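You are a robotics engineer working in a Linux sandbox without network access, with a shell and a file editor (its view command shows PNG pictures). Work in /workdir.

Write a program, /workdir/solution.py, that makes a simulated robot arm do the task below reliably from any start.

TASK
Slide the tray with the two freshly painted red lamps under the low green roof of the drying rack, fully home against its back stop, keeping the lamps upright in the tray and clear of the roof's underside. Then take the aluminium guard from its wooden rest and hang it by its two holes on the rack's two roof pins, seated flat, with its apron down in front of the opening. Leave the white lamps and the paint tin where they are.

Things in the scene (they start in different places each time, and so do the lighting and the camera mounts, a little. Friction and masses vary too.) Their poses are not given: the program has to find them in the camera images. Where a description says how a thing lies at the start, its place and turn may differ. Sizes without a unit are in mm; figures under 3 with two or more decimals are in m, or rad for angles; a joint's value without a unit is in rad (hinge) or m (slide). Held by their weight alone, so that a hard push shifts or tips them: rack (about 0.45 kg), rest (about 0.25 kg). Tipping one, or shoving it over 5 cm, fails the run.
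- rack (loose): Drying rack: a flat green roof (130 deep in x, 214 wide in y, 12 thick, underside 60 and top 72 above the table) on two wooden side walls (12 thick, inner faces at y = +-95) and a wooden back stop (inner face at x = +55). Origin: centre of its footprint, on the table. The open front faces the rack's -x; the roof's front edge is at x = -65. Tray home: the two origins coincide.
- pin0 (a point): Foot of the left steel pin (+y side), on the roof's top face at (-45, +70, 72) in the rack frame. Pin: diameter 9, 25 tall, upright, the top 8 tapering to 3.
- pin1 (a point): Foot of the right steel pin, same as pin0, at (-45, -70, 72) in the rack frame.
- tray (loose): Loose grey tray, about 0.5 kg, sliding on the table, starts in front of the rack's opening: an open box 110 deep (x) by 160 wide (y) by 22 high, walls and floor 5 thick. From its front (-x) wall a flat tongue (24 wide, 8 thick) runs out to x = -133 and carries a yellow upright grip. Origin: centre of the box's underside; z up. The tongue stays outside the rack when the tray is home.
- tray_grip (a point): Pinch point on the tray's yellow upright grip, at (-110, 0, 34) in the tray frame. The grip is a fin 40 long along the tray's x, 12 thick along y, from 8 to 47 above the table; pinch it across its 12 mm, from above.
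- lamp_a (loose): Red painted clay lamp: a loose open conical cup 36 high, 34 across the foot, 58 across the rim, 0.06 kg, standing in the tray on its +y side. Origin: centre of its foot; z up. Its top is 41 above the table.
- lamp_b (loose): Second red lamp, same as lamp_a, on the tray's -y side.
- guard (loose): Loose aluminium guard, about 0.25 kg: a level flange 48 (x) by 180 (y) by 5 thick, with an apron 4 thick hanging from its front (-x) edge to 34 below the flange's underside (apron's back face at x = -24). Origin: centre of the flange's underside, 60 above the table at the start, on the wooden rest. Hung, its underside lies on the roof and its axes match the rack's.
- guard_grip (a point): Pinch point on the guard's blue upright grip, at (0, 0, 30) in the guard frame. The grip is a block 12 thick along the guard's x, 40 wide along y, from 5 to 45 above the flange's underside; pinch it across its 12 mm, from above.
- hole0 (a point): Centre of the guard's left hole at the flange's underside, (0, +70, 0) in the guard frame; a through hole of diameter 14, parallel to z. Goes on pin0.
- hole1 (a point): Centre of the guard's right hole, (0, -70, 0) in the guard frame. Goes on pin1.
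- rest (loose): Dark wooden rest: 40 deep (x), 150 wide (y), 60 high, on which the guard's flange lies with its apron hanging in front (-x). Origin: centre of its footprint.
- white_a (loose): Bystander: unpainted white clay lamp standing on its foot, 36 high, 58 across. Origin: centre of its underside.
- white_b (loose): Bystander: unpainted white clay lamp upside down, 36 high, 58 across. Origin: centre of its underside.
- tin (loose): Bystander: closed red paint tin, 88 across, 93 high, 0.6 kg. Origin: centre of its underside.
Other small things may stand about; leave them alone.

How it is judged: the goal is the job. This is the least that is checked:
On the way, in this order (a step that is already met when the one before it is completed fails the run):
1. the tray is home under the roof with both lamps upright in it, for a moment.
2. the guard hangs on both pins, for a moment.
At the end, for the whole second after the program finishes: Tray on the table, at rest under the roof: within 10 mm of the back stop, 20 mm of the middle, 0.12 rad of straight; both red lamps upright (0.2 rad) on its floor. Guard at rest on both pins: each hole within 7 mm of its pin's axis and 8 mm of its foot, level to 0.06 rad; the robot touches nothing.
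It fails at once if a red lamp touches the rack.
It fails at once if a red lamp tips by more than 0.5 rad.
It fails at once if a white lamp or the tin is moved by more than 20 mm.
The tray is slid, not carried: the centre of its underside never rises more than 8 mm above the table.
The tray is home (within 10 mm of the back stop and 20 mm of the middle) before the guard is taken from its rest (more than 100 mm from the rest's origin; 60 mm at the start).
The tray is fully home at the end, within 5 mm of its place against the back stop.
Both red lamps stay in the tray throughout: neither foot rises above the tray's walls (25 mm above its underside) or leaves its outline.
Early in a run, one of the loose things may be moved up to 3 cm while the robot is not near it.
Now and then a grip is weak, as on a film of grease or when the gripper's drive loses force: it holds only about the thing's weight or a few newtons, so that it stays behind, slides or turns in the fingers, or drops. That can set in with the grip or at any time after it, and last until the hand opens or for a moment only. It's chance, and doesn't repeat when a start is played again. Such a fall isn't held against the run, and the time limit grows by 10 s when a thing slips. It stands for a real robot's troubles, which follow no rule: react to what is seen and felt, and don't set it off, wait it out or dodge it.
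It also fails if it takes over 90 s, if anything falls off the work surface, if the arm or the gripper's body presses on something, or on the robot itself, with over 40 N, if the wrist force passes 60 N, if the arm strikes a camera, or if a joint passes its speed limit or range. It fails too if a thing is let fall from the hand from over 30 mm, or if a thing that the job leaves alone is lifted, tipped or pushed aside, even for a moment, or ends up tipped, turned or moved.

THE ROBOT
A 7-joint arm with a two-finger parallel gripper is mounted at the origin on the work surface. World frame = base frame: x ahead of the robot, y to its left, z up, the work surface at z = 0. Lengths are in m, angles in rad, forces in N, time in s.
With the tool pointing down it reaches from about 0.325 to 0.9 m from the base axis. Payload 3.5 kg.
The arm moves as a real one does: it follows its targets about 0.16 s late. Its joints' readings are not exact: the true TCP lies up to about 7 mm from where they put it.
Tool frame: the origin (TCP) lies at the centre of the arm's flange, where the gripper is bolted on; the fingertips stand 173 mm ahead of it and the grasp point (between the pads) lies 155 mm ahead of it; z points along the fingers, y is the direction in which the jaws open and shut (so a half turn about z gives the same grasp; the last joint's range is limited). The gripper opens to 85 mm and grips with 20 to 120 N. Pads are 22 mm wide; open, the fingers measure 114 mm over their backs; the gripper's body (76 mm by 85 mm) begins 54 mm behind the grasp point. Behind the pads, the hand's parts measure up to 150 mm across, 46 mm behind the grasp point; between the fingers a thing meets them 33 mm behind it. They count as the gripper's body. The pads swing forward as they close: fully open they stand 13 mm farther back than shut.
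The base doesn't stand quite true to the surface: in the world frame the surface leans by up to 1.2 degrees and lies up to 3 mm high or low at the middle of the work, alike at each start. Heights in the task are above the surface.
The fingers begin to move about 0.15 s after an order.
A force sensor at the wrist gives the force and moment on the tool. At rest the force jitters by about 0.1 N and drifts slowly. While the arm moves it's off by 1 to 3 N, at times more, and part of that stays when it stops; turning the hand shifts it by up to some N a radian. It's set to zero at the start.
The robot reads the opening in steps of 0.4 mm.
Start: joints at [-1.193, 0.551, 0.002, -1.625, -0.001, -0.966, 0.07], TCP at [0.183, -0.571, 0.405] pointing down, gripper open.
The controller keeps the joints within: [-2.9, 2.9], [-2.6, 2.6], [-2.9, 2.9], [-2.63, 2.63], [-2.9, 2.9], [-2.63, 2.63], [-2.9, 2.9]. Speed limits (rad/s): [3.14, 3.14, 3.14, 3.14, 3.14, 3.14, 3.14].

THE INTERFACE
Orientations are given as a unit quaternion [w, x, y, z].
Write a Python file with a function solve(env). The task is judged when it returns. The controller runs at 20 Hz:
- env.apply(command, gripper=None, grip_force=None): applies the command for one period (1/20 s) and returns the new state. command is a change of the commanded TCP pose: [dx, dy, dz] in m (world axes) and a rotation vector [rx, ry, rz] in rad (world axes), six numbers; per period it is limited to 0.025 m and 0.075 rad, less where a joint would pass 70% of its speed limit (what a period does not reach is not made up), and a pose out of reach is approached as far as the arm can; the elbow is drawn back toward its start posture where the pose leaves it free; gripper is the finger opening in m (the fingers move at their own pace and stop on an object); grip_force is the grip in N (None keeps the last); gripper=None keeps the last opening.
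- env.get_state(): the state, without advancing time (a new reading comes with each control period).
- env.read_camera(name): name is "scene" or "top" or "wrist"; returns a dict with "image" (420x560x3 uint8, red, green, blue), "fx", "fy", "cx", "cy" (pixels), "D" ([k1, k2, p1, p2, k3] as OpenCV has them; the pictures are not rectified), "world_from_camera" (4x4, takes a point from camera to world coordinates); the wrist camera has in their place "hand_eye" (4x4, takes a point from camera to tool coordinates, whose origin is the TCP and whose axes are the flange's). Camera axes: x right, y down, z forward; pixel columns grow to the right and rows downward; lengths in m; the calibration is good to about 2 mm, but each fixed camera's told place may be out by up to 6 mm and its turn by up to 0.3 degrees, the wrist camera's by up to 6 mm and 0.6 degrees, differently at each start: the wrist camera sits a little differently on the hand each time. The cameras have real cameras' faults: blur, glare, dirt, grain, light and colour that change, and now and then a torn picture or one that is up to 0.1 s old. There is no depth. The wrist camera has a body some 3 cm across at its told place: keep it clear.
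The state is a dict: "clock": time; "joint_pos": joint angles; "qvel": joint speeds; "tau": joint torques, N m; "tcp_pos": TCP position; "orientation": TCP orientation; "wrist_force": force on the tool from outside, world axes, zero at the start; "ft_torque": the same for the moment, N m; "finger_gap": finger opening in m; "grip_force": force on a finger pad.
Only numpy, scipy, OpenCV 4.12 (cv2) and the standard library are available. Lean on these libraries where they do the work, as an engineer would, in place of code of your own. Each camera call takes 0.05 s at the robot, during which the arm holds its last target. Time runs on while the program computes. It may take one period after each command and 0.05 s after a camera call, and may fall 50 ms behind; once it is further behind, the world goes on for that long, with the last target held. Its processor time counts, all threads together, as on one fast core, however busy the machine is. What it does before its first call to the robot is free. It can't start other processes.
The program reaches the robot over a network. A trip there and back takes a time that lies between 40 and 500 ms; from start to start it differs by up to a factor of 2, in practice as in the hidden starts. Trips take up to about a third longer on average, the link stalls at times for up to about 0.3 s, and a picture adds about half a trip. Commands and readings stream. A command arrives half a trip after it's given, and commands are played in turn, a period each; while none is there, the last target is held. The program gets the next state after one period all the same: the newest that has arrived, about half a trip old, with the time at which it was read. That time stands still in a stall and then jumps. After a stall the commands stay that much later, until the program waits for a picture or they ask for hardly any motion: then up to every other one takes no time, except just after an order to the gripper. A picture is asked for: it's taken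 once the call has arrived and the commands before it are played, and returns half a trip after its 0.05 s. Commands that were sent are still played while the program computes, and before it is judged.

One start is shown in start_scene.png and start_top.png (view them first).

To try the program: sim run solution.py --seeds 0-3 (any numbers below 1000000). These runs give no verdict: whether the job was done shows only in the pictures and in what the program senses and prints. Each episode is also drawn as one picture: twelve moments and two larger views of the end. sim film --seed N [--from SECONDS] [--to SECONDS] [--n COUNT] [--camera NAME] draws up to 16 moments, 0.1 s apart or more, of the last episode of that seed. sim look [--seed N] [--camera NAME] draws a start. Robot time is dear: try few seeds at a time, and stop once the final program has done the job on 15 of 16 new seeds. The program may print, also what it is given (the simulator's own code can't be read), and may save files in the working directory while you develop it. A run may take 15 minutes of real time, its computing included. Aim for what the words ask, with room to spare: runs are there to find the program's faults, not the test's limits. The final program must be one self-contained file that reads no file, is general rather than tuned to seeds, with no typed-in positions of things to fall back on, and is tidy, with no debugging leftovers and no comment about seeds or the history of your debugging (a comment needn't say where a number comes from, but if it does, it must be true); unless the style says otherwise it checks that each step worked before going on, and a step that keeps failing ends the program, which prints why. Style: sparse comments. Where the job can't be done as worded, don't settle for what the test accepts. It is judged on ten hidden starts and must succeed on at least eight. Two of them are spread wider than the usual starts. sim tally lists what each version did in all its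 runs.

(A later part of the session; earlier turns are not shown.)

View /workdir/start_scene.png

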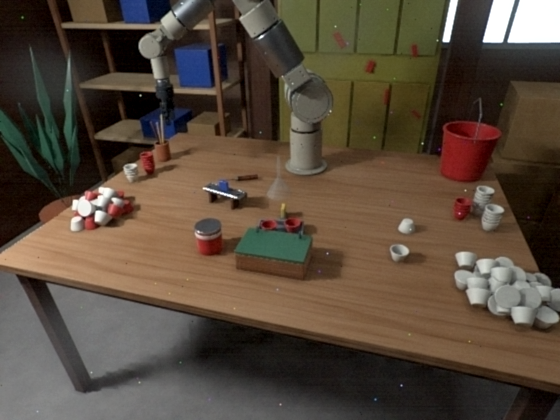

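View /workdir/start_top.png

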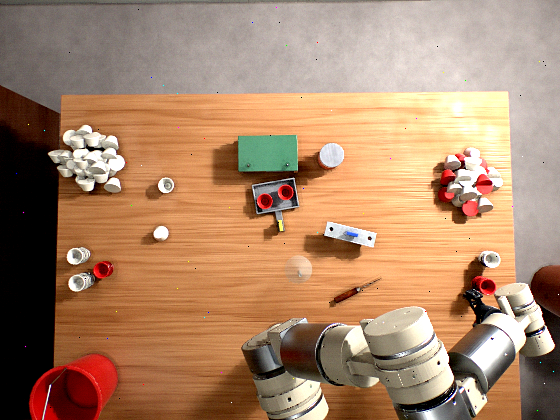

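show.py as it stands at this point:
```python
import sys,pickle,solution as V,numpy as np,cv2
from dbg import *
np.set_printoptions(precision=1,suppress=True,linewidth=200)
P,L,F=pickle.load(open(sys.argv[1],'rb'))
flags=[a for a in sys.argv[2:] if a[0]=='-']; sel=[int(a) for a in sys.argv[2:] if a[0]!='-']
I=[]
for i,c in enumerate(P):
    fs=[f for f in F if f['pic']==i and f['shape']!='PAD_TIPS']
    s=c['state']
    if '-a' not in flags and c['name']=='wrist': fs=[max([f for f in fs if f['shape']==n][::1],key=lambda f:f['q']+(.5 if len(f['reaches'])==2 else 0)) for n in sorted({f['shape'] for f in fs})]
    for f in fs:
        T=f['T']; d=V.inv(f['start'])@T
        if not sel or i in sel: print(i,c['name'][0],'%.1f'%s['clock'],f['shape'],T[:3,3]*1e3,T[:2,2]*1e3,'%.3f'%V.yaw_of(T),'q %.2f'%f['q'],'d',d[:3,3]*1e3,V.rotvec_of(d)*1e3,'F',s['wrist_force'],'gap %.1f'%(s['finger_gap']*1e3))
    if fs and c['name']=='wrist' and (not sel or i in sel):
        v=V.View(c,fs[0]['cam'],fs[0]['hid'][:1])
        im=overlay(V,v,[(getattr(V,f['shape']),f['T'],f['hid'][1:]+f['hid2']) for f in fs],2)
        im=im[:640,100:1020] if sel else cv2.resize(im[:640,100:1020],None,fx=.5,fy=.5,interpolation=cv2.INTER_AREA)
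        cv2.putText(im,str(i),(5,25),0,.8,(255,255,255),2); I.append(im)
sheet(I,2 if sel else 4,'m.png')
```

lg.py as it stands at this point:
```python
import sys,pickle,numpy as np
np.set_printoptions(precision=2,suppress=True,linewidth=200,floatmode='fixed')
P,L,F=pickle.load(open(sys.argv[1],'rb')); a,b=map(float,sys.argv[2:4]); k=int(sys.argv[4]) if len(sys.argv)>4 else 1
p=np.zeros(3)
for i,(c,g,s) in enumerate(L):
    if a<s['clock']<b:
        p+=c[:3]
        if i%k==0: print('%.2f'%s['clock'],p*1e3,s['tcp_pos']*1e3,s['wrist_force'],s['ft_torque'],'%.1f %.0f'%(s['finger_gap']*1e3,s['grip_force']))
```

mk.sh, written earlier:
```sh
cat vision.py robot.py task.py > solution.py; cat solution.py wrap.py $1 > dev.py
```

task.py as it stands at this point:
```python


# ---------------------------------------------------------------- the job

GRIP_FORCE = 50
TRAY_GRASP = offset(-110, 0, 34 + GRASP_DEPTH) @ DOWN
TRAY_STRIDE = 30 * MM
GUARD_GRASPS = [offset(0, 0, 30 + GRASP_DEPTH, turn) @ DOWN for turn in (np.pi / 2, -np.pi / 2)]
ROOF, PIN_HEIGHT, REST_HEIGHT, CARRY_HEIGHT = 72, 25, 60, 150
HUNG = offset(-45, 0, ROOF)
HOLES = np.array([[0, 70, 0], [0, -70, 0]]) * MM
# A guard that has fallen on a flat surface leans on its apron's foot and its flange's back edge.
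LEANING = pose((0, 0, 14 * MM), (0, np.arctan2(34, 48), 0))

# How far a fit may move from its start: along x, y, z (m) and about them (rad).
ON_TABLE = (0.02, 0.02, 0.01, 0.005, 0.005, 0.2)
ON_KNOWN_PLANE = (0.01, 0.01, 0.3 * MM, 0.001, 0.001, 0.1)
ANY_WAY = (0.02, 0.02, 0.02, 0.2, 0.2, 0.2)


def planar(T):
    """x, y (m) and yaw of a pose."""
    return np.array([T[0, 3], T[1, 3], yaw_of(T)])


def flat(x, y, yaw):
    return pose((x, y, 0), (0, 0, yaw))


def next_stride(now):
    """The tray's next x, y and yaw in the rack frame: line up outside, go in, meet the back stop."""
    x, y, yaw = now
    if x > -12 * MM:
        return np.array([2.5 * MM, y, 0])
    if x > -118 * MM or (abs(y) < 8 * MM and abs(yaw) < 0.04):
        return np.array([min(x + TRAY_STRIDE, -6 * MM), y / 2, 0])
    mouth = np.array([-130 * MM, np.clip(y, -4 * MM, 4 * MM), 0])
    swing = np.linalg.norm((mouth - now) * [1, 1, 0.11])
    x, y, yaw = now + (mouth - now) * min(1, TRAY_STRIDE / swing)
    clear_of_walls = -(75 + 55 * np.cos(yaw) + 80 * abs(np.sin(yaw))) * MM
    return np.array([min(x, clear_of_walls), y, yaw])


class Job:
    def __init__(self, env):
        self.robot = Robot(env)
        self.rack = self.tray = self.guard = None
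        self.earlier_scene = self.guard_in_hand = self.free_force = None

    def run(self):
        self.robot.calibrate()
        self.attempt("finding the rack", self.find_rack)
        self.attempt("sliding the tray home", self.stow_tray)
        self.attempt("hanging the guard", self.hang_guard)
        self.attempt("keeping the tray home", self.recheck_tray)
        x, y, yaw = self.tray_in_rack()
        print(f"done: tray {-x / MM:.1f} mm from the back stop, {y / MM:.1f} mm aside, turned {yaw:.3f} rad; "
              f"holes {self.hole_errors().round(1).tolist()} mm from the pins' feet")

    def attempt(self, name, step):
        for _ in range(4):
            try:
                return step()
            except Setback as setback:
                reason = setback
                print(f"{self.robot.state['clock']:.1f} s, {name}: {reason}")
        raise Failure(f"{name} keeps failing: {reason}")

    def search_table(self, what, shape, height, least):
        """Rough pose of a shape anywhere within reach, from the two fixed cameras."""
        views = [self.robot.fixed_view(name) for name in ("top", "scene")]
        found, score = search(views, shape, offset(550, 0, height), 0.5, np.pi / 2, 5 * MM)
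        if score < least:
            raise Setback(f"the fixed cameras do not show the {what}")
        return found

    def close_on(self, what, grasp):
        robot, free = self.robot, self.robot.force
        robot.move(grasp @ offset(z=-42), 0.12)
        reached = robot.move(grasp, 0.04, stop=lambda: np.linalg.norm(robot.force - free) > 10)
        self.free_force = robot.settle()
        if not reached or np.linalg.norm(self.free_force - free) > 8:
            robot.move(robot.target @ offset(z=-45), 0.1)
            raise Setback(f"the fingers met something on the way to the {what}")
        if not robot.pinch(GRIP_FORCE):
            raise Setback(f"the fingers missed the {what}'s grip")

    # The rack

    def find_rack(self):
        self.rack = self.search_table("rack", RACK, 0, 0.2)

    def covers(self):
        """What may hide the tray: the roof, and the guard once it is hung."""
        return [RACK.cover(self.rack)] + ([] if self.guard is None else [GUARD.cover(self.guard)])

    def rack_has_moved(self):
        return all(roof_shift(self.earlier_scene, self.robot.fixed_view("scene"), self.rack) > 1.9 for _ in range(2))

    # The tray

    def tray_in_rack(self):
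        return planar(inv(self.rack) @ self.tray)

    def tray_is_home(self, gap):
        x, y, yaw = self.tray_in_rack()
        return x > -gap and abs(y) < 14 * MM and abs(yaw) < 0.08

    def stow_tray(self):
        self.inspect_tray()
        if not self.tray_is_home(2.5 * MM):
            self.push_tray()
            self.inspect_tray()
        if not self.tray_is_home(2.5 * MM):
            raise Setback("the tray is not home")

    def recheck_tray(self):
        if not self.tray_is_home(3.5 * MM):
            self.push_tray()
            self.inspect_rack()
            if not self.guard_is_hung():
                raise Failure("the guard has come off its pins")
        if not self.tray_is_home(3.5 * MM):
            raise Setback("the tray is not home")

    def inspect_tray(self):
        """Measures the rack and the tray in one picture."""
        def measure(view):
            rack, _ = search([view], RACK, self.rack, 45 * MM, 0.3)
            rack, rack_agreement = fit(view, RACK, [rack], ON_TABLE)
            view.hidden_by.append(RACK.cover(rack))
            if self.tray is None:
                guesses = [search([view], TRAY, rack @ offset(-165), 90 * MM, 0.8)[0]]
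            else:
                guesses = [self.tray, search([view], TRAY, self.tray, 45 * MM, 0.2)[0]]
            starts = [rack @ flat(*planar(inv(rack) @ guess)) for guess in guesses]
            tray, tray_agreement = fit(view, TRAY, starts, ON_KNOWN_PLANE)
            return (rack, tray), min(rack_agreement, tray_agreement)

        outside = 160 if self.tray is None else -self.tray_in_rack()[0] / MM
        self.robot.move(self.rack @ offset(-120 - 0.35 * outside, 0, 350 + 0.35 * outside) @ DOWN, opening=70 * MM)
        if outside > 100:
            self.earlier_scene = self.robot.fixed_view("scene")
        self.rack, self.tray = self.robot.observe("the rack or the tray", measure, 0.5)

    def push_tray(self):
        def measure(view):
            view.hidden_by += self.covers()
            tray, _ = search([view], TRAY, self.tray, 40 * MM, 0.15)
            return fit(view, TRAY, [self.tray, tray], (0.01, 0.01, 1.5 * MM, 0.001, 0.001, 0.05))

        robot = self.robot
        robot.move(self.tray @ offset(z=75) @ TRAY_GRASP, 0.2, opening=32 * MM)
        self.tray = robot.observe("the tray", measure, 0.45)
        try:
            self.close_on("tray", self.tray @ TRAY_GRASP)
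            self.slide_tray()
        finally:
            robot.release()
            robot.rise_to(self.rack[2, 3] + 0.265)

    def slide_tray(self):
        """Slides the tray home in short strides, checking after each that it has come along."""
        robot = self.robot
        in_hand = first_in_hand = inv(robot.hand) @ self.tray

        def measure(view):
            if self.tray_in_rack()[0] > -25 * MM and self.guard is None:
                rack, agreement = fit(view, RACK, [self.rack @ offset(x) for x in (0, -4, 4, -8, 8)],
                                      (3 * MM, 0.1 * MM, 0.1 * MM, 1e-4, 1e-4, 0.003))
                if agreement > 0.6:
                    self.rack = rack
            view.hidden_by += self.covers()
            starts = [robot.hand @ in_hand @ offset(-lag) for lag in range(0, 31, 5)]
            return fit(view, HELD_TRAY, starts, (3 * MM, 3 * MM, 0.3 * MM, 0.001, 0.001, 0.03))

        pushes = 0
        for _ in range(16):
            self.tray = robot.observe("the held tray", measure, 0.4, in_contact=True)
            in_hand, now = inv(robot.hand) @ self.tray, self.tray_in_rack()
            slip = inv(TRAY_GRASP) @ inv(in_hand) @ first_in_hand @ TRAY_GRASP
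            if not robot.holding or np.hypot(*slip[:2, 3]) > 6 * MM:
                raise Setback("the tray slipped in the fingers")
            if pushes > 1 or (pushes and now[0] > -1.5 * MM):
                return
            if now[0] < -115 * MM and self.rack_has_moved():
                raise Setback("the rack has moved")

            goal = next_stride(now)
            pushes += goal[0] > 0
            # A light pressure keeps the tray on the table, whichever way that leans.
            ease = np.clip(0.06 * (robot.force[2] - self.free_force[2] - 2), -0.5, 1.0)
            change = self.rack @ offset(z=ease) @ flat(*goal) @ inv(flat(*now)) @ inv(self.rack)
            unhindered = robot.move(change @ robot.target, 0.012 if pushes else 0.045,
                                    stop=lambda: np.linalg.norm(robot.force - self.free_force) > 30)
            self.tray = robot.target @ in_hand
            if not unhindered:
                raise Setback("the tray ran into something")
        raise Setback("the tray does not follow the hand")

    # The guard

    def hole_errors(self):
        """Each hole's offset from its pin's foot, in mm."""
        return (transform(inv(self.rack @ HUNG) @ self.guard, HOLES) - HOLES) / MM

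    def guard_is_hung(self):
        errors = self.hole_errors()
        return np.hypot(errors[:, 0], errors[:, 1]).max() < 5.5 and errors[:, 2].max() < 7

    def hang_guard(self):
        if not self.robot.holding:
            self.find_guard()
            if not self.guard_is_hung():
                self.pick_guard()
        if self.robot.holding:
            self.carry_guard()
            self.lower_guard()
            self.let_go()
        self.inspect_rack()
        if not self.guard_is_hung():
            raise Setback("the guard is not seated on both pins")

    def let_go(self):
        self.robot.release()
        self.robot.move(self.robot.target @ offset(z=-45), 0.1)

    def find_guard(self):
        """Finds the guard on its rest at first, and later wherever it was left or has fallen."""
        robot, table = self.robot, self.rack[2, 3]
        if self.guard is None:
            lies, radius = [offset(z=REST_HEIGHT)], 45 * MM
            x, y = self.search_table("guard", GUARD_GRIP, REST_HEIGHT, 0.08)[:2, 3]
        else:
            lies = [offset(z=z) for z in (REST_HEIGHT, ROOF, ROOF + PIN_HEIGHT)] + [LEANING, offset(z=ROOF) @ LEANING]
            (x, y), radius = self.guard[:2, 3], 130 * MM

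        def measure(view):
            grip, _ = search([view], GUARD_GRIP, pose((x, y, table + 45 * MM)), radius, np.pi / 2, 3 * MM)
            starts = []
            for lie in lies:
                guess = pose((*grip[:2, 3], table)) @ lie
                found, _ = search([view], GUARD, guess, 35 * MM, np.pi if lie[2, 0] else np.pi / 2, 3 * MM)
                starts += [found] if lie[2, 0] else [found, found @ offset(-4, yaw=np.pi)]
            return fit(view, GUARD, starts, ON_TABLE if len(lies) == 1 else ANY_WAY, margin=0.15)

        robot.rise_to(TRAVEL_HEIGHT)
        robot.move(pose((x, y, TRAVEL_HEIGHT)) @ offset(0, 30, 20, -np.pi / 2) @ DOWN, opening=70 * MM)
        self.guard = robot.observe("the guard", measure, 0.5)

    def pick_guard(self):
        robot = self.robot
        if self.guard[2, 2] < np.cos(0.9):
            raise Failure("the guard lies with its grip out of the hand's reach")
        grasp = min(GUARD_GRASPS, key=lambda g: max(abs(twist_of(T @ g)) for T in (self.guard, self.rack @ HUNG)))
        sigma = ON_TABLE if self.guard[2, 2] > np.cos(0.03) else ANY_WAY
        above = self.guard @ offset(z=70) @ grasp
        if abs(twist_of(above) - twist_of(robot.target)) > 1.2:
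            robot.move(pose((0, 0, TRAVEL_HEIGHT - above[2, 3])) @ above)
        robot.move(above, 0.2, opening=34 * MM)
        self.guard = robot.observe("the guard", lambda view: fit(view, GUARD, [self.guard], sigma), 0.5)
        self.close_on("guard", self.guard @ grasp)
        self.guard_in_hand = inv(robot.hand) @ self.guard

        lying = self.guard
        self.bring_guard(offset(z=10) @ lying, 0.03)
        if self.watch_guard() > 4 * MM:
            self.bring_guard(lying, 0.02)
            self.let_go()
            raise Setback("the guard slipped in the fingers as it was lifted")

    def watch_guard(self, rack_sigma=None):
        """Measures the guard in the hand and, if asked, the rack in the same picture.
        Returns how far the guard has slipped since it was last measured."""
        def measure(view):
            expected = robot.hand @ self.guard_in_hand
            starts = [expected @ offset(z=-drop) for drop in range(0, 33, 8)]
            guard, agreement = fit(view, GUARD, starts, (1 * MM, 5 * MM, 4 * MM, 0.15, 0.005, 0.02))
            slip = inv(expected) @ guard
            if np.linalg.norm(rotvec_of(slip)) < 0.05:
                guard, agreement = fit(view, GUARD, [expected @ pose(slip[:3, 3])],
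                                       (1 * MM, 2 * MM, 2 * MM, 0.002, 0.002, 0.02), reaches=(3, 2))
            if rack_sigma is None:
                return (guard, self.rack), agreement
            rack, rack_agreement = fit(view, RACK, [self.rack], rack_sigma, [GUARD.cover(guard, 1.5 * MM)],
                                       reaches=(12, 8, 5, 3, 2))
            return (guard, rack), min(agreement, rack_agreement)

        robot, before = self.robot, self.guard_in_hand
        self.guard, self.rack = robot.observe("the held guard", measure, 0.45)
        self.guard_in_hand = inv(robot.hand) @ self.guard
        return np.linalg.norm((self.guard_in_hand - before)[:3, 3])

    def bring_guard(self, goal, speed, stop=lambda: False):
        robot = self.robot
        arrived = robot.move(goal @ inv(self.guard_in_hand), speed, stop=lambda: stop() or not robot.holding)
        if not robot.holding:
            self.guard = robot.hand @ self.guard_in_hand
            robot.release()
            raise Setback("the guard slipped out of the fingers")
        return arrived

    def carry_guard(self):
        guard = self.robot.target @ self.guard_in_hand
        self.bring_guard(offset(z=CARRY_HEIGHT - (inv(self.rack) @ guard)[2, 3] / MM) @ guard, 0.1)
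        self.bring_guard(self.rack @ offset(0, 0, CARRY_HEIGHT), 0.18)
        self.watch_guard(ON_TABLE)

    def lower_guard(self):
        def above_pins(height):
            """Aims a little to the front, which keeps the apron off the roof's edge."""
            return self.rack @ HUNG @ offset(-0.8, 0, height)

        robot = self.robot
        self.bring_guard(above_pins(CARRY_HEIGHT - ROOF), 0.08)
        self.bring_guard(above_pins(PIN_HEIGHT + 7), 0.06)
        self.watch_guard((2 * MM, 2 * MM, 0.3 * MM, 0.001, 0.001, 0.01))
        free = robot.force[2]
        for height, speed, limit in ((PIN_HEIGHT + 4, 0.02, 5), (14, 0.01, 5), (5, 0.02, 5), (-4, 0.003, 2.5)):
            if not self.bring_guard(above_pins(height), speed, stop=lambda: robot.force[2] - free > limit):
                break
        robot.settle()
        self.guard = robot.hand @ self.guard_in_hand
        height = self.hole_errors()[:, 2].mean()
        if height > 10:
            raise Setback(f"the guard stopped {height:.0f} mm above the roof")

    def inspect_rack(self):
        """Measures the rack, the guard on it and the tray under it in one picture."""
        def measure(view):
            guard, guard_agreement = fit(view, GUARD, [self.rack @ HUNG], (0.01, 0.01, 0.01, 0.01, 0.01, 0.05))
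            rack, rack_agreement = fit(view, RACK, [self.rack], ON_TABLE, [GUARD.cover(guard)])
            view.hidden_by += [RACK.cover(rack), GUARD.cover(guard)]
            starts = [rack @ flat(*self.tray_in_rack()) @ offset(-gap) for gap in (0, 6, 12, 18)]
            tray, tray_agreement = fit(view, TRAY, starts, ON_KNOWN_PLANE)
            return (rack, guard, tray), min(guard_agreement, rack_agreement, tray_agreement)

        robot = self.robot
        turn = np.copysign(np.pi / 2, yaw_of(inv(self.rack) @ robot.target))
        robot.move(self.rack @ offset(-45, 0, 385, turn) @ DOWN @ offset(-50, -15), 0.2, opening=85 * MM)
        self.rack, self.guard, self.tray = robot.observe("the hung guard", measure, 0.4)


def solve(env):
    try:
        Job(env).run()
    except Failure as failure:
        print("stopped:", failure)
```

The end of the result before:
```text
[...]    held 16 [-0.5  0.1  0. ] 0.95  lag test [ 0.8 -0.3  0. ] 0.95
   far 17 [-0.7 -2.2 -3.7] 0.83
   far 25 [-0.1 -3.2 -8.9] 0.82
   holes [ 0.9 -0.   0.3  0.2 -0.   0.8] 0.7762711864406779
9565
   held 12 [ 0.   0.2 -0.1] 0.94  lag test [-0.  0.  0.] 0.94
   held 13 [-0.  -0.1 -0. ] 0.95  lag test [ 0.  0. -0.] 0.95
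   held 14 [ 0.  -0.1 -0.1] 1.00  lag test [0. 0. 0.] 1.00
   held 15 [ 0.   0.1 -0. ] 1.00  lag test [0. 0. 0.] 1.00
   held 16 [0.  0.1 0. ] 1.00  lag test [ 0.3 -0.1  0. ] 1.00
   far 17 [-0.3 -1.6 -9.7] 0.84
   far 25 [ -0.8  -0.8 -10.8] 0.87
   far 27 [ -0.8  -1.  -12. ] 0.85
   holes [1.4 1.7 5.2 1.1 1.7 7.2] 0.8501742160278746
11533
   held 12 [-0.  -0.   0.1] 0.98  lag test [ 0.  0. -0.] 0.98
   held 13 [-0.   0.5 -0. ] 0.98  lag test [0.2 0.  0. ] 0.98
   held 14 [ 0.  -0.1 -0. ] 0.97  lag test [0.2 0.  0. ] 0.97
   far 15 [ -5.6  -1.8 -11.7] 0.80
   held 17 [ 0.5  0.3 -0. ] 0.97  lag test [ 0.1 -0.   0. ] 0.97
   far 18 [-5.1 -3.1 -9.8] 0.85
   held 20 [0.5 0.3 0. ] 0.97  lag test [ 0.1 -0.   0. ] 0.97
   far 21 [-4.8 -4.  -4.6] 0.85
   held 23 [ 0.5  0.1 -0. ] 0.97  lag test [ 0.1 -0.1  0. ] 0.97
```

```bash
cd /workdir; sed -i 's/errors\[:, 2\].max() < 7/errors[:, 2].max() < 8/' task.py; sh mk.sh; sim run dev.py --seeds 23,14,15,16,18,19,24,37 | grep -v drawn
```

```text
seed 23: ran (48.84 s, 1.14 s of it while the program computed)
  peaks (forces smoothed over 0.04 s; joint_speed as a share of its limit): {'wrist_N': 14.93, 'joint_speed': 0.28}
  printed:
    done: tray -0.3 mm from the back stop, -0.3 mm aside, turned 0.006 rad; holes [[0.7, 0.8, 2.1], [0.3, 0.8, 3.8]] mm from the pins' feet
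    end 47.4417
    data/r_11533.pkl
seed 14: ran (45.58 s, 1.1 s of it while the program computed)
  peaks (forces smoothed over 0.04 s; joint_speed as a share of its limit): {'wrist_N': 14.15, 'joint_speed': 0.25}
  printed:
    done: tray -0.8 mm from the back stop, 0.2 mm aside, turned -0.006 rad; holes [[1.0, -0.3, 0.5], [0.4, -0.3, 1.4]] mm from the pins' feet
    end 44.1917
    data/r_10463.pkl
seed 15: ran (57.17 s, 1.77 s of it while the program computed)
  peaks (forces smoothed over 0.04 s; joint_speed as a share of its limit): {'wrist_N': 8.91, 'joint_speed': 0.26}
  printed:
    33.7 s, hanging the guard: the guard slipped in the fingers as it was lifted
    done: tray -0.5 mm from the back stop, -0.0 mm aside, turned -0.006 rad; holes [[0.7, 0.4, 1.0], [0.7, 0.4, 0.8]] mm from the pins' feet
    end 55.7333
    data/r_9272.pkl
seed 16: ran (45.88 s, 1.19 s of it while the program computed)
  peaks (forces smoothed over 0.04 s; joint_speed as a share of its limit): {'wrist_N': 12.38, 'joint_speed': 0.26}
  printed:
    done: tray -0.4 mm from the back stop, -1.5 mm aside, turned -0.007 rad; holes [[0.3, -0.1, 0.8], [0.2, -0.1, 2.3]] mm from the pins' feet
    end 44.4333
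    data/r_6667.pkl
seed 18: ran (46.83 s, 0.97 s of it while the program computed)
  peaks (forces smoothed over 0.04 s; joint_speed as a share of its limit): {'wrist_N': 15.95, 'joint_speed': 0.41}
  printed:
    done: tray -0.4 mm from the back stop, 2.9 mm aside, turned 0.035 rad; holes [[0.2, -0.6, 1.9], [-0.2, -0.6, 0.7]] mm from the pins' feet
    end 45.45
    data/r_8283.pkl
seed 19: ran (43.17 s, 1.2 s of it while the program computed)
  peaks (forces smoothed over 0.04 s; joint_speed as a share of its limit): {'wrist_N': 17.88, 'joint_speed': 0.25}
  printed:
    done: tray 0.3 mm from the back stop, -2.3 mm aside, turned -0.019 rad; holes [[0.8, 0.2, 1.4], [-0.6, 0.2, 2.2]] mm from the pins' feet
    end 41.7667
    data/r_10138.pkl
seed 24: ran (53.63 s, 1.92 s of it while the program computed)
  peaks (forces smoothed over 0.04 s; joint_speed as a share of its limit): {'wrist_N': 18.97, 'joint_speed': 0.4}
  printed:
    23.6 s, sliding the tray home: the rack or the tray is not where it should be seen
    25.3 s, sliding the tray home: the rack or the tray is not where it should be seen
    done: tray 0.5 mm from the back stop, 0.2 mm aside, turned -0.003 rad; holes [[-0.2, -0.4, 3.9], [-0.6, -0.4, 4.5]] mm from the pins' feet
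    end 52.25
    data/r_11074.pkl
seed 37: ran (54.23 s, 1.41 s of it while the program computed)
  peaks (forces smoothed over 0.04 s; joint_speed as a share of its limit): {'wrist_N': 15.27, 'joint_speed': 0.4}
  printed:
    18.5 s, sliding the tray home: the tray slipped in the fingers
    done: tray -0.2 mm from the back stop, -2.0 mm aside, turned 0.011 rad; holes [[-0.1, 0.0, 2.5], [-0.5, 0.0, 2.9]] mm from the pins' feet
    end 52.825
    data/r_8190.pkl
8 run
```

```bash
cd /workdir; python3 show.py data/r_9272.pkl | sed -n '/GUARD/,$p' | head -8; python3 lg.py data/r_9272.pkl 29.5 33 2;  echo;  python3 show.py data/r_8190.pkl | head -16; python3 lg.py data/r_8190.pkl 14 18 3;echo;  python3 show.py data/r_11074.pkl | sed -n '12,34p'; python3 show.py data/r_11074.pkl 15 16 17 19 22 23 >/dev/null
```

View /workdir/m.png

```text
20 w 27.2 GUARD [ 457.6 -435.4   58.9] [ 0.9 -0.7] 0.244 q 0.99 d [-1.2  0.9  4.3] [1.  0.7 8. ] F [ 0.4 -0.1  0.4] gap 70.1
21 w 29.0 GUARD [ 458.2 -435.9   59.8] [-1.7 -0.5] 0.246 q 0.86 d [ 0.5 -0.5  0.9] [-0.9 -2.5  2.4] F [-0.1 -0.   0.2] gap 34.1
22 w 32.4 GUARD [ 458.2 -436.9   60. ] [-2.  -0.2] 0.242 q 0.91 d [-0.  -0.   0.4] [-0.2 -0.2 -3.6] F [-0.1  0.1 -0.7] gap 11.6
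23 w 35.7 GUARD [ 457.2 -434.7   59. ] [-28.3   2.1] 0.243 q 0.91 d [-1.2 -0.5  4.4] [ -8.8 -27.    7.2] F [ 0.4 -0.5  0.3] gap 70.1
24 w 37.7 GUARD [ 458.  -435.2   59.6] [-25.9   2.1] 0.246 q 0.87 d [ 0.7 -0.7  0.6] [0.6 2.4 2.7] F [ 0.5 -0.1  0.4] gap 34.1
25 w 41.1 GUARD [ 456.9 -436.2   69.2] [-25.1   1.5] 0.240 q 0.89 d [-0.1 -0.   0.3] [-0.1  0.  -4.6] F [ 0.4 -0.2 -2.1] gap 11.3
26 w 46.6 GUARD [680.6 221.3 143. ] [2.3 0.3] -0.188 q 0.85 d [ 0.  -0.1  1.2] [-0.2  0.1 -1.3] F [ 0.5 -0.2 -2.3] gap 11.3
26 w 46.6 RACK [680.  220.7  -4. ] [1.2 0.3] -0.189 q 1.00 d [-0.  -1.5  1.4] [-0.4 -0.2 -1.7] F [ 0.5 -0.2 -2.3] gap 11.3
29.56 [ 0.00  0.00 -2.72] [ 457.65 -435.83  295.02] [-0.60  0.38 -0.28] [-0.00 -0.00  0.00] 34.1 0
29.68 [ 0.01  0.00 -6.97] [ 457.23 -435.61  286.47] [-0.06 -0.47 -0.49] [ 0.00 -0.01 -0.00] 34.1 0
29.77 [  0.02   0.01 -12.39] [ 457.67 -436.19  285.59] [-0.11 -0.18  0.43] [-0.00 -0.01  0.00] 34.1 0
29.86 [  0.03   0.01 -18.50] [ 457.90 -436.35  284.35] [ 0.33 -0.14  0.76] [-0.01 -0.02 -0.00] 34.1 0
29.98 [  0.04   0.01 -24.74] [ 457.86 -436.15  279.82] [-0.28  0.74  0.15] [ 0.00 -0.01 -0.00] 34.1 0
30.07 [  0.05   0.01 -30.57] [ 457.84 -436.11  274.48] [ 0.25 -0.25  0.04] [-0.00 -0.02 -0.01] 34.1 0
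30.18 [  0.06   0.02 -35.46] [ 457.79 -436.06  268.31] [0.08 0.29 0.75] [-0.01 -0.01  0.00] 34.1 0
30.27 [  0.07   0.02 -38.99] [ 457.76 -436.03  262.52] [ 0.10 -0.37  0.22] [-0.01 -0.01 -0.00] 34.1 0
30.38 [  0.07   0.02 -40.83] [ 457.74 -436.01  256.13] [-0.13 -0.06  0.53] [-0.00 -0.01 -0.00] 34.1 0
30.47 [  0.07   0.02 -41.07] [ 457.73 -436.00  251.52] [ 0.25 -0.04 -0.44] [ 0.00 -0.02  0.00] 34.1 0
30.57 [  0.07   0.02 -41.07] [ 457.73 -436.00  247.72] [-0.23 -0.84 -0.27] [-0.00 -0.02 -0.00] 34.1 0
30.68 [  0.07   0.02 -41.07] [ 457.73 -436.00  245.42] [-0.08 -0.28  0.16] [-0.00 -0.02  0.00] 34.1 0
30.77 [  0.07   0.02 -41.07] [ 457.79 -436.06  244.95] [ 0.16 -0.12  0.43] [-0.00 -0.01 -0.01] 34.1 0
30.87 [  0.07   0.02 -41.07] [ 457.84 -436.11  244.79] [-0.06 -0.20  0.50] [-0.01 -0.01 -0.00] 34.1 0
30.98 [  0.07   0.02 -41.07] [ 457.77 -436.04  244.52] [-0.09 -0.23  0.47] [-0.01 -0.02  0.00] 34.1 0
31.07 [  0.07   0.02 -41.07] [ 457.75 -436.01  244.29] [0.24 0.12 0.39] [-0.00 -0.01 -0.00] 34.1 0
31.18 [  0.07   0.02 -41.07] [ 457.73 -436.01  244.31] [0.18 0.06 0.43] [-0.01 -0.01  0.00] 30.5 0
31.27 [  0.07   0.02 -41.07] [ 457.76 -436.04  244.49] [0.24 0.18 0.18] [-0.01 -0.02 -0.00] 15.6 0
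31.38 [  0.07   0.01 -40.58] [ 457.85 -436.04  244.62] [ 0.08  0.63 -0.70] [0.08 0.01 0.00] 11.3 50
31.48 [  0.07  -0.04 -37.22] [ 457.85 -436.04  244.61] [ 0.31 -0.20 -0.15] [-0.01 -0.11 -0.00] 11.3 50
31.57 [  0.07  -0.11 -33.03] [ 457.84 -436.04  244.61] [ 0.57  0.06 -0.03] [-0.02 -0.13  0.01] 11.3 50
31.67 [  0.07  -0.14 -31.17] [ 457.69 -435.91  244.73] [ 0.11  0.15 -2.26] [ 0.00 -0.03  0.00] 11.3 50
31.77 [  0.07  -0.14 -31.17] [ 457.45 -435.74  247.00] [ 0.45  0.36 -2.17] [-0.00 -0.03 -0.00] 11.3 50
31.88 [  0.07  -0.14 -31.17] [ 457.34 -435.84  251.39] [ 0.27  0.03 -1.87] [ 0.01 -0.02  0.00] 11.3 50
31.96 [  0.07  -0.14 -31.17] [ 457.69 -436.18  254.00] [ 0.31  0.02 -1.43] [-0.01 -0.03  0.00] 11.6 38
32.07 [  0.07  -0.14 -31.17] [ 457.74 -436.14  254.63] [ 0.03  0.32 -1.65] [ 0.00 -0.02  0.01] 11.6 27
32.53 [  0.08  -0.04 -31.20] [ 457.95 -436.40  254.64] [ 0.18 -0.09 -0.74] [-0.00 -0.03  0.01] 11.6 26
32.62 [  0.10   0.54 -31.34] [ 457.93 -436.37  254.64] [ 0.40 -0.32 -0.61] [-0.03 -0.07 -0.00] 11.6 26
32.73 [  0.12   0.89 -31.43] [ 457.90 -436.31  254.64] [ 0.37 -0.29 -0.39] [-0.04 -0.09 -0.00] 11.6 26
32.83 [  0.12   0.89 -31.43] [ 457.86 -436.15  254.64] [ 0.30 -0.27  0.43] [-0.06 -0.09 -0.01] 11.6 26
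32.93 [  0.12   0.89 -31.43] [ 457.81 -435.71  254.63] [-0.02 -0.12  1.13] [-0.10 -0.08 -0.01] 11.6 26

4 w 4.0 RACK [687.3 190.   -7. ] [-0.2  0.1] 0.084 q 1.00 d [-0.2 -0.  -7. ] [-0.2 -0.1 -2.8] F [ 1.4 -2.9  0. ] gap 70.1
4 w 4.0 TRAY [525.9 173.   -6.9] [-0.2  0.2] -0.124 q 0.95 d [ 0.9 -3.   0.1] [ -0.1  -0.  -19.8] F [ 1.4 -2.9  0. ] gap 70.1
5 w 5.7 TRAY [525.2 173.3  -5.1] [-0.2  0.2] -0.121 q 0.92 d [-0.8  0.2  1.8] [-0.  -0.1  2.9] F [ 0.9 -2.5  0.1] gap 31.9
6 w 8.6 HELD_TRAY [524.8 173.4  -4.9] [-0.6  0.1] -0.120 q 0.93 d [-0.6  0.   0.1] [-0.1 -0.   1.8] F [ 1.4 -0.2  5.6] gap 11.3
8 w 10.1 HELD_TRAY [546.7 172.1  -4.9] [5.3 3.3] 0.021 q 0.91 d [-0.  -0.7  0.3] [ 0.1  0.1 -5.6] F [-4.5 -2.7 14.4] gap 11.3
10 w 11.6 HELD_TRAY [560.3 177.3  -4.2] [0.7 0.7] 0.089 q 0.93 d [-0.  -0.1 -0. ] [-0.1 -0.1 -0.5] F [-0.5 -4.2  0.8] gap 11.3
12 w 13.2 HELD_TRAY [590.4 180.4  -4. ] [0.6 1.1] 0.086 q 0.93 d [-0.   0.2 -0.1] [-0.1 -0.1  1.9] F [-2.8 -2.2  7.8] gap 11.3
13 w 14.6 HELD_TRAY [619.7 182.8  -3.8] [1.8 2. ] 0.082 q 0.91 d [ 0.  -0.2  0. ] [-0.1 -0.  -1.6] F [-4.  -3.  10.1] gap 11.3
14 w 16.0 HELD_TRAY [649.5 185.7  -3.5] [1.6 2.8] 0.086 q 0.95 d [ 0.1  0.3 -0.1] [-0.  -0.1  2.6] F [-3.1 -3.8  8.3] gap 11.3
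15 w 17.4 HELD_TRAY [661.4 186.   -3.2] [1.8 3.1] 0.070 q 0.97 d [-17.9  -1.1  -0. ] [ -0.   -0.  -14.7] F [-3.3 -3.5  9.1] gap 11.3
15 w 17.4 RACK [682.5 189.6  -7. ] [-0.2  0.1] 0.079 q 0.54 d [-4.8  0.   0. ] [-0.  -0.  -5.9] F [-3.3 -3.5  9.1] gap 11.3
16 w 19.8 RACK [683.9 189.3  -4.9] [-0.9  0.1] 0.073 q 1.00 d [-0.9 -0.6  2.1] [ -0.1  -0.7 -11.7] F [ 1.4 -2.6 -0.3] gap 70.1
16 w 19.8 TRAY [679.8 187.1  -4.9] [-0.9  0.2] 0.078 q 0.78 d [18.5 -0.1  0. ] [-0.1  0.   8. ] F [ 1.4 -2.6 -0.3] gap 70.1
17 w 21.3 TRAY [680.5 187.7  -4.6] [-0.9  0.3] 0.080 q 0.80 d [0.7 0.5 0.3] [-0.1  0.   2.1] F [ 1.  -2.9  0.2] gap 31.9
18 w 24.1 HELD_TRAY [679.2 187.1  -4.6] [-1.3  0. ] 0.077 q 0.97 d [-1.4 -0.1 -0. ] [ 0.  -0.   0.1] F [1.  0.1 5.2] gap 11.3
18 w 24.1 RACK [683.4 189.3  -4.9] [-0.9  0.1] 0.070 q 0.94 d [-0.6 -0.   0. ] [-0.  -0.  -3.1] F [1.  0.1 5.2] gap 11.3
14.15 [0.00 0.00 0.00] [508.94 174.57 184.60] [-3.04 -3.64  9.86] [-0.80  0.83 -0.15] 11.3 50
14.29 [0.00 0.00 0.00] [510.38 174.79 184.61] [-2.98 -4.36  9.76] [-0.94  0.82 -0.19] 11.3 51
14.75 [1.47 0.16 0.02] [510.89 174.76 184.62] [-3.53 -2.97  9.37] [-0.77  0.83 -0.17] 11.3 50
14.89 [8.43 0.91 0.14] [510.92 174.76 184.62] [-3.62 -2.93  9.34] [-0.76  0.84 -0.16] 11.3 50
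15.05 [18.23  1.89  0.29] [513.12 175.30 184.64] [-3.09 -4.17  8.07] [-0.95  0.72 -0.18] 11.3 50
15.19 [26.59  2.66  0.43] [519.58 175.94 184.72] [-2.24 -3.30  5.82] [-0.74  0.67 -0.11] 11.3 50
15.34 [29.85  2.95  0.48] [528.99 176.43 184.82] [-3.33 -4.18  7.52] [-0.76  0.73 -0.14] 11.3 50
15.49 [29.85  2.95  0.48] [536.88 177.03 184.91] [-2.51 -4.07  8.58] [-0.77  0.77 -0.14] 11.3 50
15.64 [29.85  2.95  0.48] [540.05 177.25 184.94] [-2.79 -3.26  8.48] [-0.78  0.78 -0.14] 11.3 50
16.11 [30.23  3.00  0.48] [540.54 177.34 184.95] [-2.80 -3.85  8.11] [-0.86  0.73 -0.19] 11.3 50
16.26 [35.46  3.61  0.55] [540.54 177.34 184.95] [-3.00 -3.83  8.25] [-0.87  0.73 -0.18] 11.3 50
16.40 [44.75  4.66  0.66] [541.46 177.59 184.96] [-3.24 -4.24  7.39] [-0.87  0.68 -0.18] 11.3 50
16.55 [54.06  5.65  0.78] [546.64 178.20 185.02] [-2.94 -4.02  6.68] [-0.76  0.67 -0.13] 11.3 50
16.70 [59.31  6.18  0.84] [555.56 179.17 185.11] [-2.65 -3.21  7.87] [-0.77  0.71 -0.13] 11.3 50
16.85 [59.69  6.22  0.85] [564.38 179.97 185.20] [-2.98 -3.85  9.59] [-0.79  0.79 -0.14] 11.3 50
17.01 [59.69  6.22  0.85] [569.40 180.35 185.26] [-3.04 -3.44 10.30] [-0.77  0.83 -0.14] 11.3 51
17.16 [59.69  6.22  0.85] [570.08 180.44 185.26] [-3.37 -3.47  9.47] [-0.80  0.77 -0.15] 11.3 50
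17.62 [59.69  6.22  0.85] [570.20 180.46 185.27] [-3.20 -3.51  9.24] [-0.82  0.75 -0.14] 11.3 50
17.78 [59.69  6.22  0.85] [570.31 180.53 185.15] [-0.25 -3.32 -0.17] [-0.09  0.08  0.04] 12.7 0
17.93 [59.69  6.22  0.85] [570.97 181.65 184.77] [ 1.86 -2.37  0.05] [-0.01 -0.05  0.03] 31.6 0

14 w 18.6 RACK [636.1 179.3  -5.7] [-0.1  0.1] -0.001 q 0.96 d [-0.  0.  0.] [-0.   0.  -1.8] F [-1.8 -1.5  6.2] gap 11.3
15 w 20.1 HELD_TRAY [638.3 179.9  -3.5] [4.9 2.1] 0.000 q 0.96 d [ 0.1  0.1 -0. ] [ 0.  -0.   1.2] F [-2.6 -1.3  5.7] gap 11.3
15 w 20.1 RACK [638.  179.3  -5.7] [-0.1  0.1] -0.005 q 0.73 d [ 2. -0. -0.] [-0.  0. -4.] F [-2.6 -1.3  5.7] gap 11.3
16 w 22.8 RACK [638.7 178.4  -5.2] [-0.9  0.1] -0.010 q 0.99 d [-1.9 -0.9  0.6] [ 0.  -0.8 -4.6] F [ 0.7 -1.2 -0.3] gap 70.1
16 w 22.8 TRAY [639.2 179.5  -5.2] [-0.9  0.1] -0.004 q 0.46 d [ 1.  -0.5  0. ] [-0.  0. -4.] F [ 0.7 -1.2 -0.3] gap 70.1
17 w 23.2 RACK [638.6 178.5  -4.9] [-1.   0.1] -0.010 q 0.99 d [-1.9 -0.8  0.9] [ 0.1 -0.9 -4.4] F [ 0.8 -1.2  0. ] gap 70.1
17 w 23.2 TRAY [639.3 179.6  -4.9] [-1.   0.1] -0.003 q 0.41 d [ 1.  -0.4  0. ] [-0.   0.  -2.7] F [ 0.8 -1.2  0. ] gap 70.1
18 w 23.6 RACK [638.5 178.5  -5.1] [-0.9  0.1] -0.010 q 1.00 d [-2.  -0.8  0.7] [ 0.1 -0.8 -4.5] F [ 0.8 -1.  -0.1] gap 70.1
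18 w 23.6 TRAY [639.3 179.3  -5.1] [-0.9  0.1] -0.004 q 0.39 d [ 1.  -0.6  0. ] [-0.   0.  -4.6] F [ 0.8 -1.  -0.1] gap 70.1
19 w 24.5 RACK [638.8 178.5  -5. ] [-0.8  0. ] -0.009 q 0.97 d [-1.7 -0.8  0.7] [ 0.1 -0.7 -3.9] F [ 0.7 -1.1  0. ] gap 70.1
19 w 24.5 TRAY [639.2 179.   -5. ] [-0.8  0.1] -0.011 q 0.50 d [ 1.  -0.9  0. ] [ -0.   0. -11.] F [ 0.7 -1.1  0. ] gap 70.1
20 w 24.9 RACK [638.6 178.5  -5.1] [-0.8  0. ] -0.010 q 1.00 d [-1.9 -0.8  0.6] [ 0.1 -0.7 -4.3] F [ 0.7 -1.1  0. ] gap 70.1
20 w 24.9 TRAY [639.  179.3  -5.1] [-0.8  0.1] -0.006 q 0.46 d [ 0.8 -0.6  0. ] [-0.   0.  -6.2] F [ 0.7 -1.1  0. ] gap 70.1
21 w 25.3 RACK [638.6 178.5  -5.1] [-1.   0.1] -0.010 q 1.00 d [-1.9 -0.8  0.6] [ 0.1 -0.9 -4.3] F [ 0.9 -1.1 -0.2] gap 70.1
21 w 25.3 TRAY [639.1 179.2  -5.1] [-1.   0.1] -0.007 q 0.48 d [ 0.9 -0.7  0. ] [-0.   0.  -7.3] F [ 0.9 -1.1 -0.2] gap 70.1
22 w 26.2 RACK [638.6 178.5  -5.1] [-0.8  0. ] -0.009 q 0.98 d [-1.9 -0.8  0.7] [ 0.1 -0.7 -3.8] F [ 0.9 -1.1  0.1] gap 70.1
22 w 26.2 TRAY [639.1 179.   -5. ] [-0.7  0.1] -0.010 q 0.50 d [ 0.9 -0.9  0. ] [ -0.    0.  -10.4] F [ 0.9 -1.1  0.1] gap 70.1
23 w 26.6 RACK [638.6 178.5  -5.1] [-0.7  0. ] -0.009 q 1.00 d [-1.9 -0.8  0.6] [ 0.1 -0.6 -3.8] F [ 0.7 -1.1  0.1] gap 70.1
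23 w 26.6 TRAY [639.1 179.1  -5.1] [-0.7  0.1] -0.009 q 0.44 d [ 0.8 -0.8  0. ] [-0.  0. -9.] F [ 0.7 -1.1  0.1] gap 70.1
24 w 27.1 RACK [638.6 178.5  -5.1] [-0.8  0. ] -0.009 q 1.00 d [-2.  -0.8  0.7] [ 0.1 -0.7 -3.5] F [ 0.8 -1.   0.2] gap 70.1
24 w 27.1 TRAY [639.  178.6  -5. ] [-0.8  0.1] -0.015 q 0.52 d [ 0.8 -1.3  0. ] [ -0.1   0.  -15.1] F [ 0.8 -1.   0.2] gap 70.1
27 w 30.9 GUARD [ 412.4 -377.1   61.2] [1.5 0.2] -0.707 q 0.94 d [0.3 0.2 6.2] [-1.1  1.1  0.1] F [0.2 0.6 0.2] gap 70.1
28 w 35.0 GUARD [ 413.4 -374.4   61.2] [1.8 0.7] -0.702 q 0.68 d [-1.   2.7  0.1] [-0.6 -0.1  5.1] F [ 1.8 -1.4  0.2] gap 34.1
```

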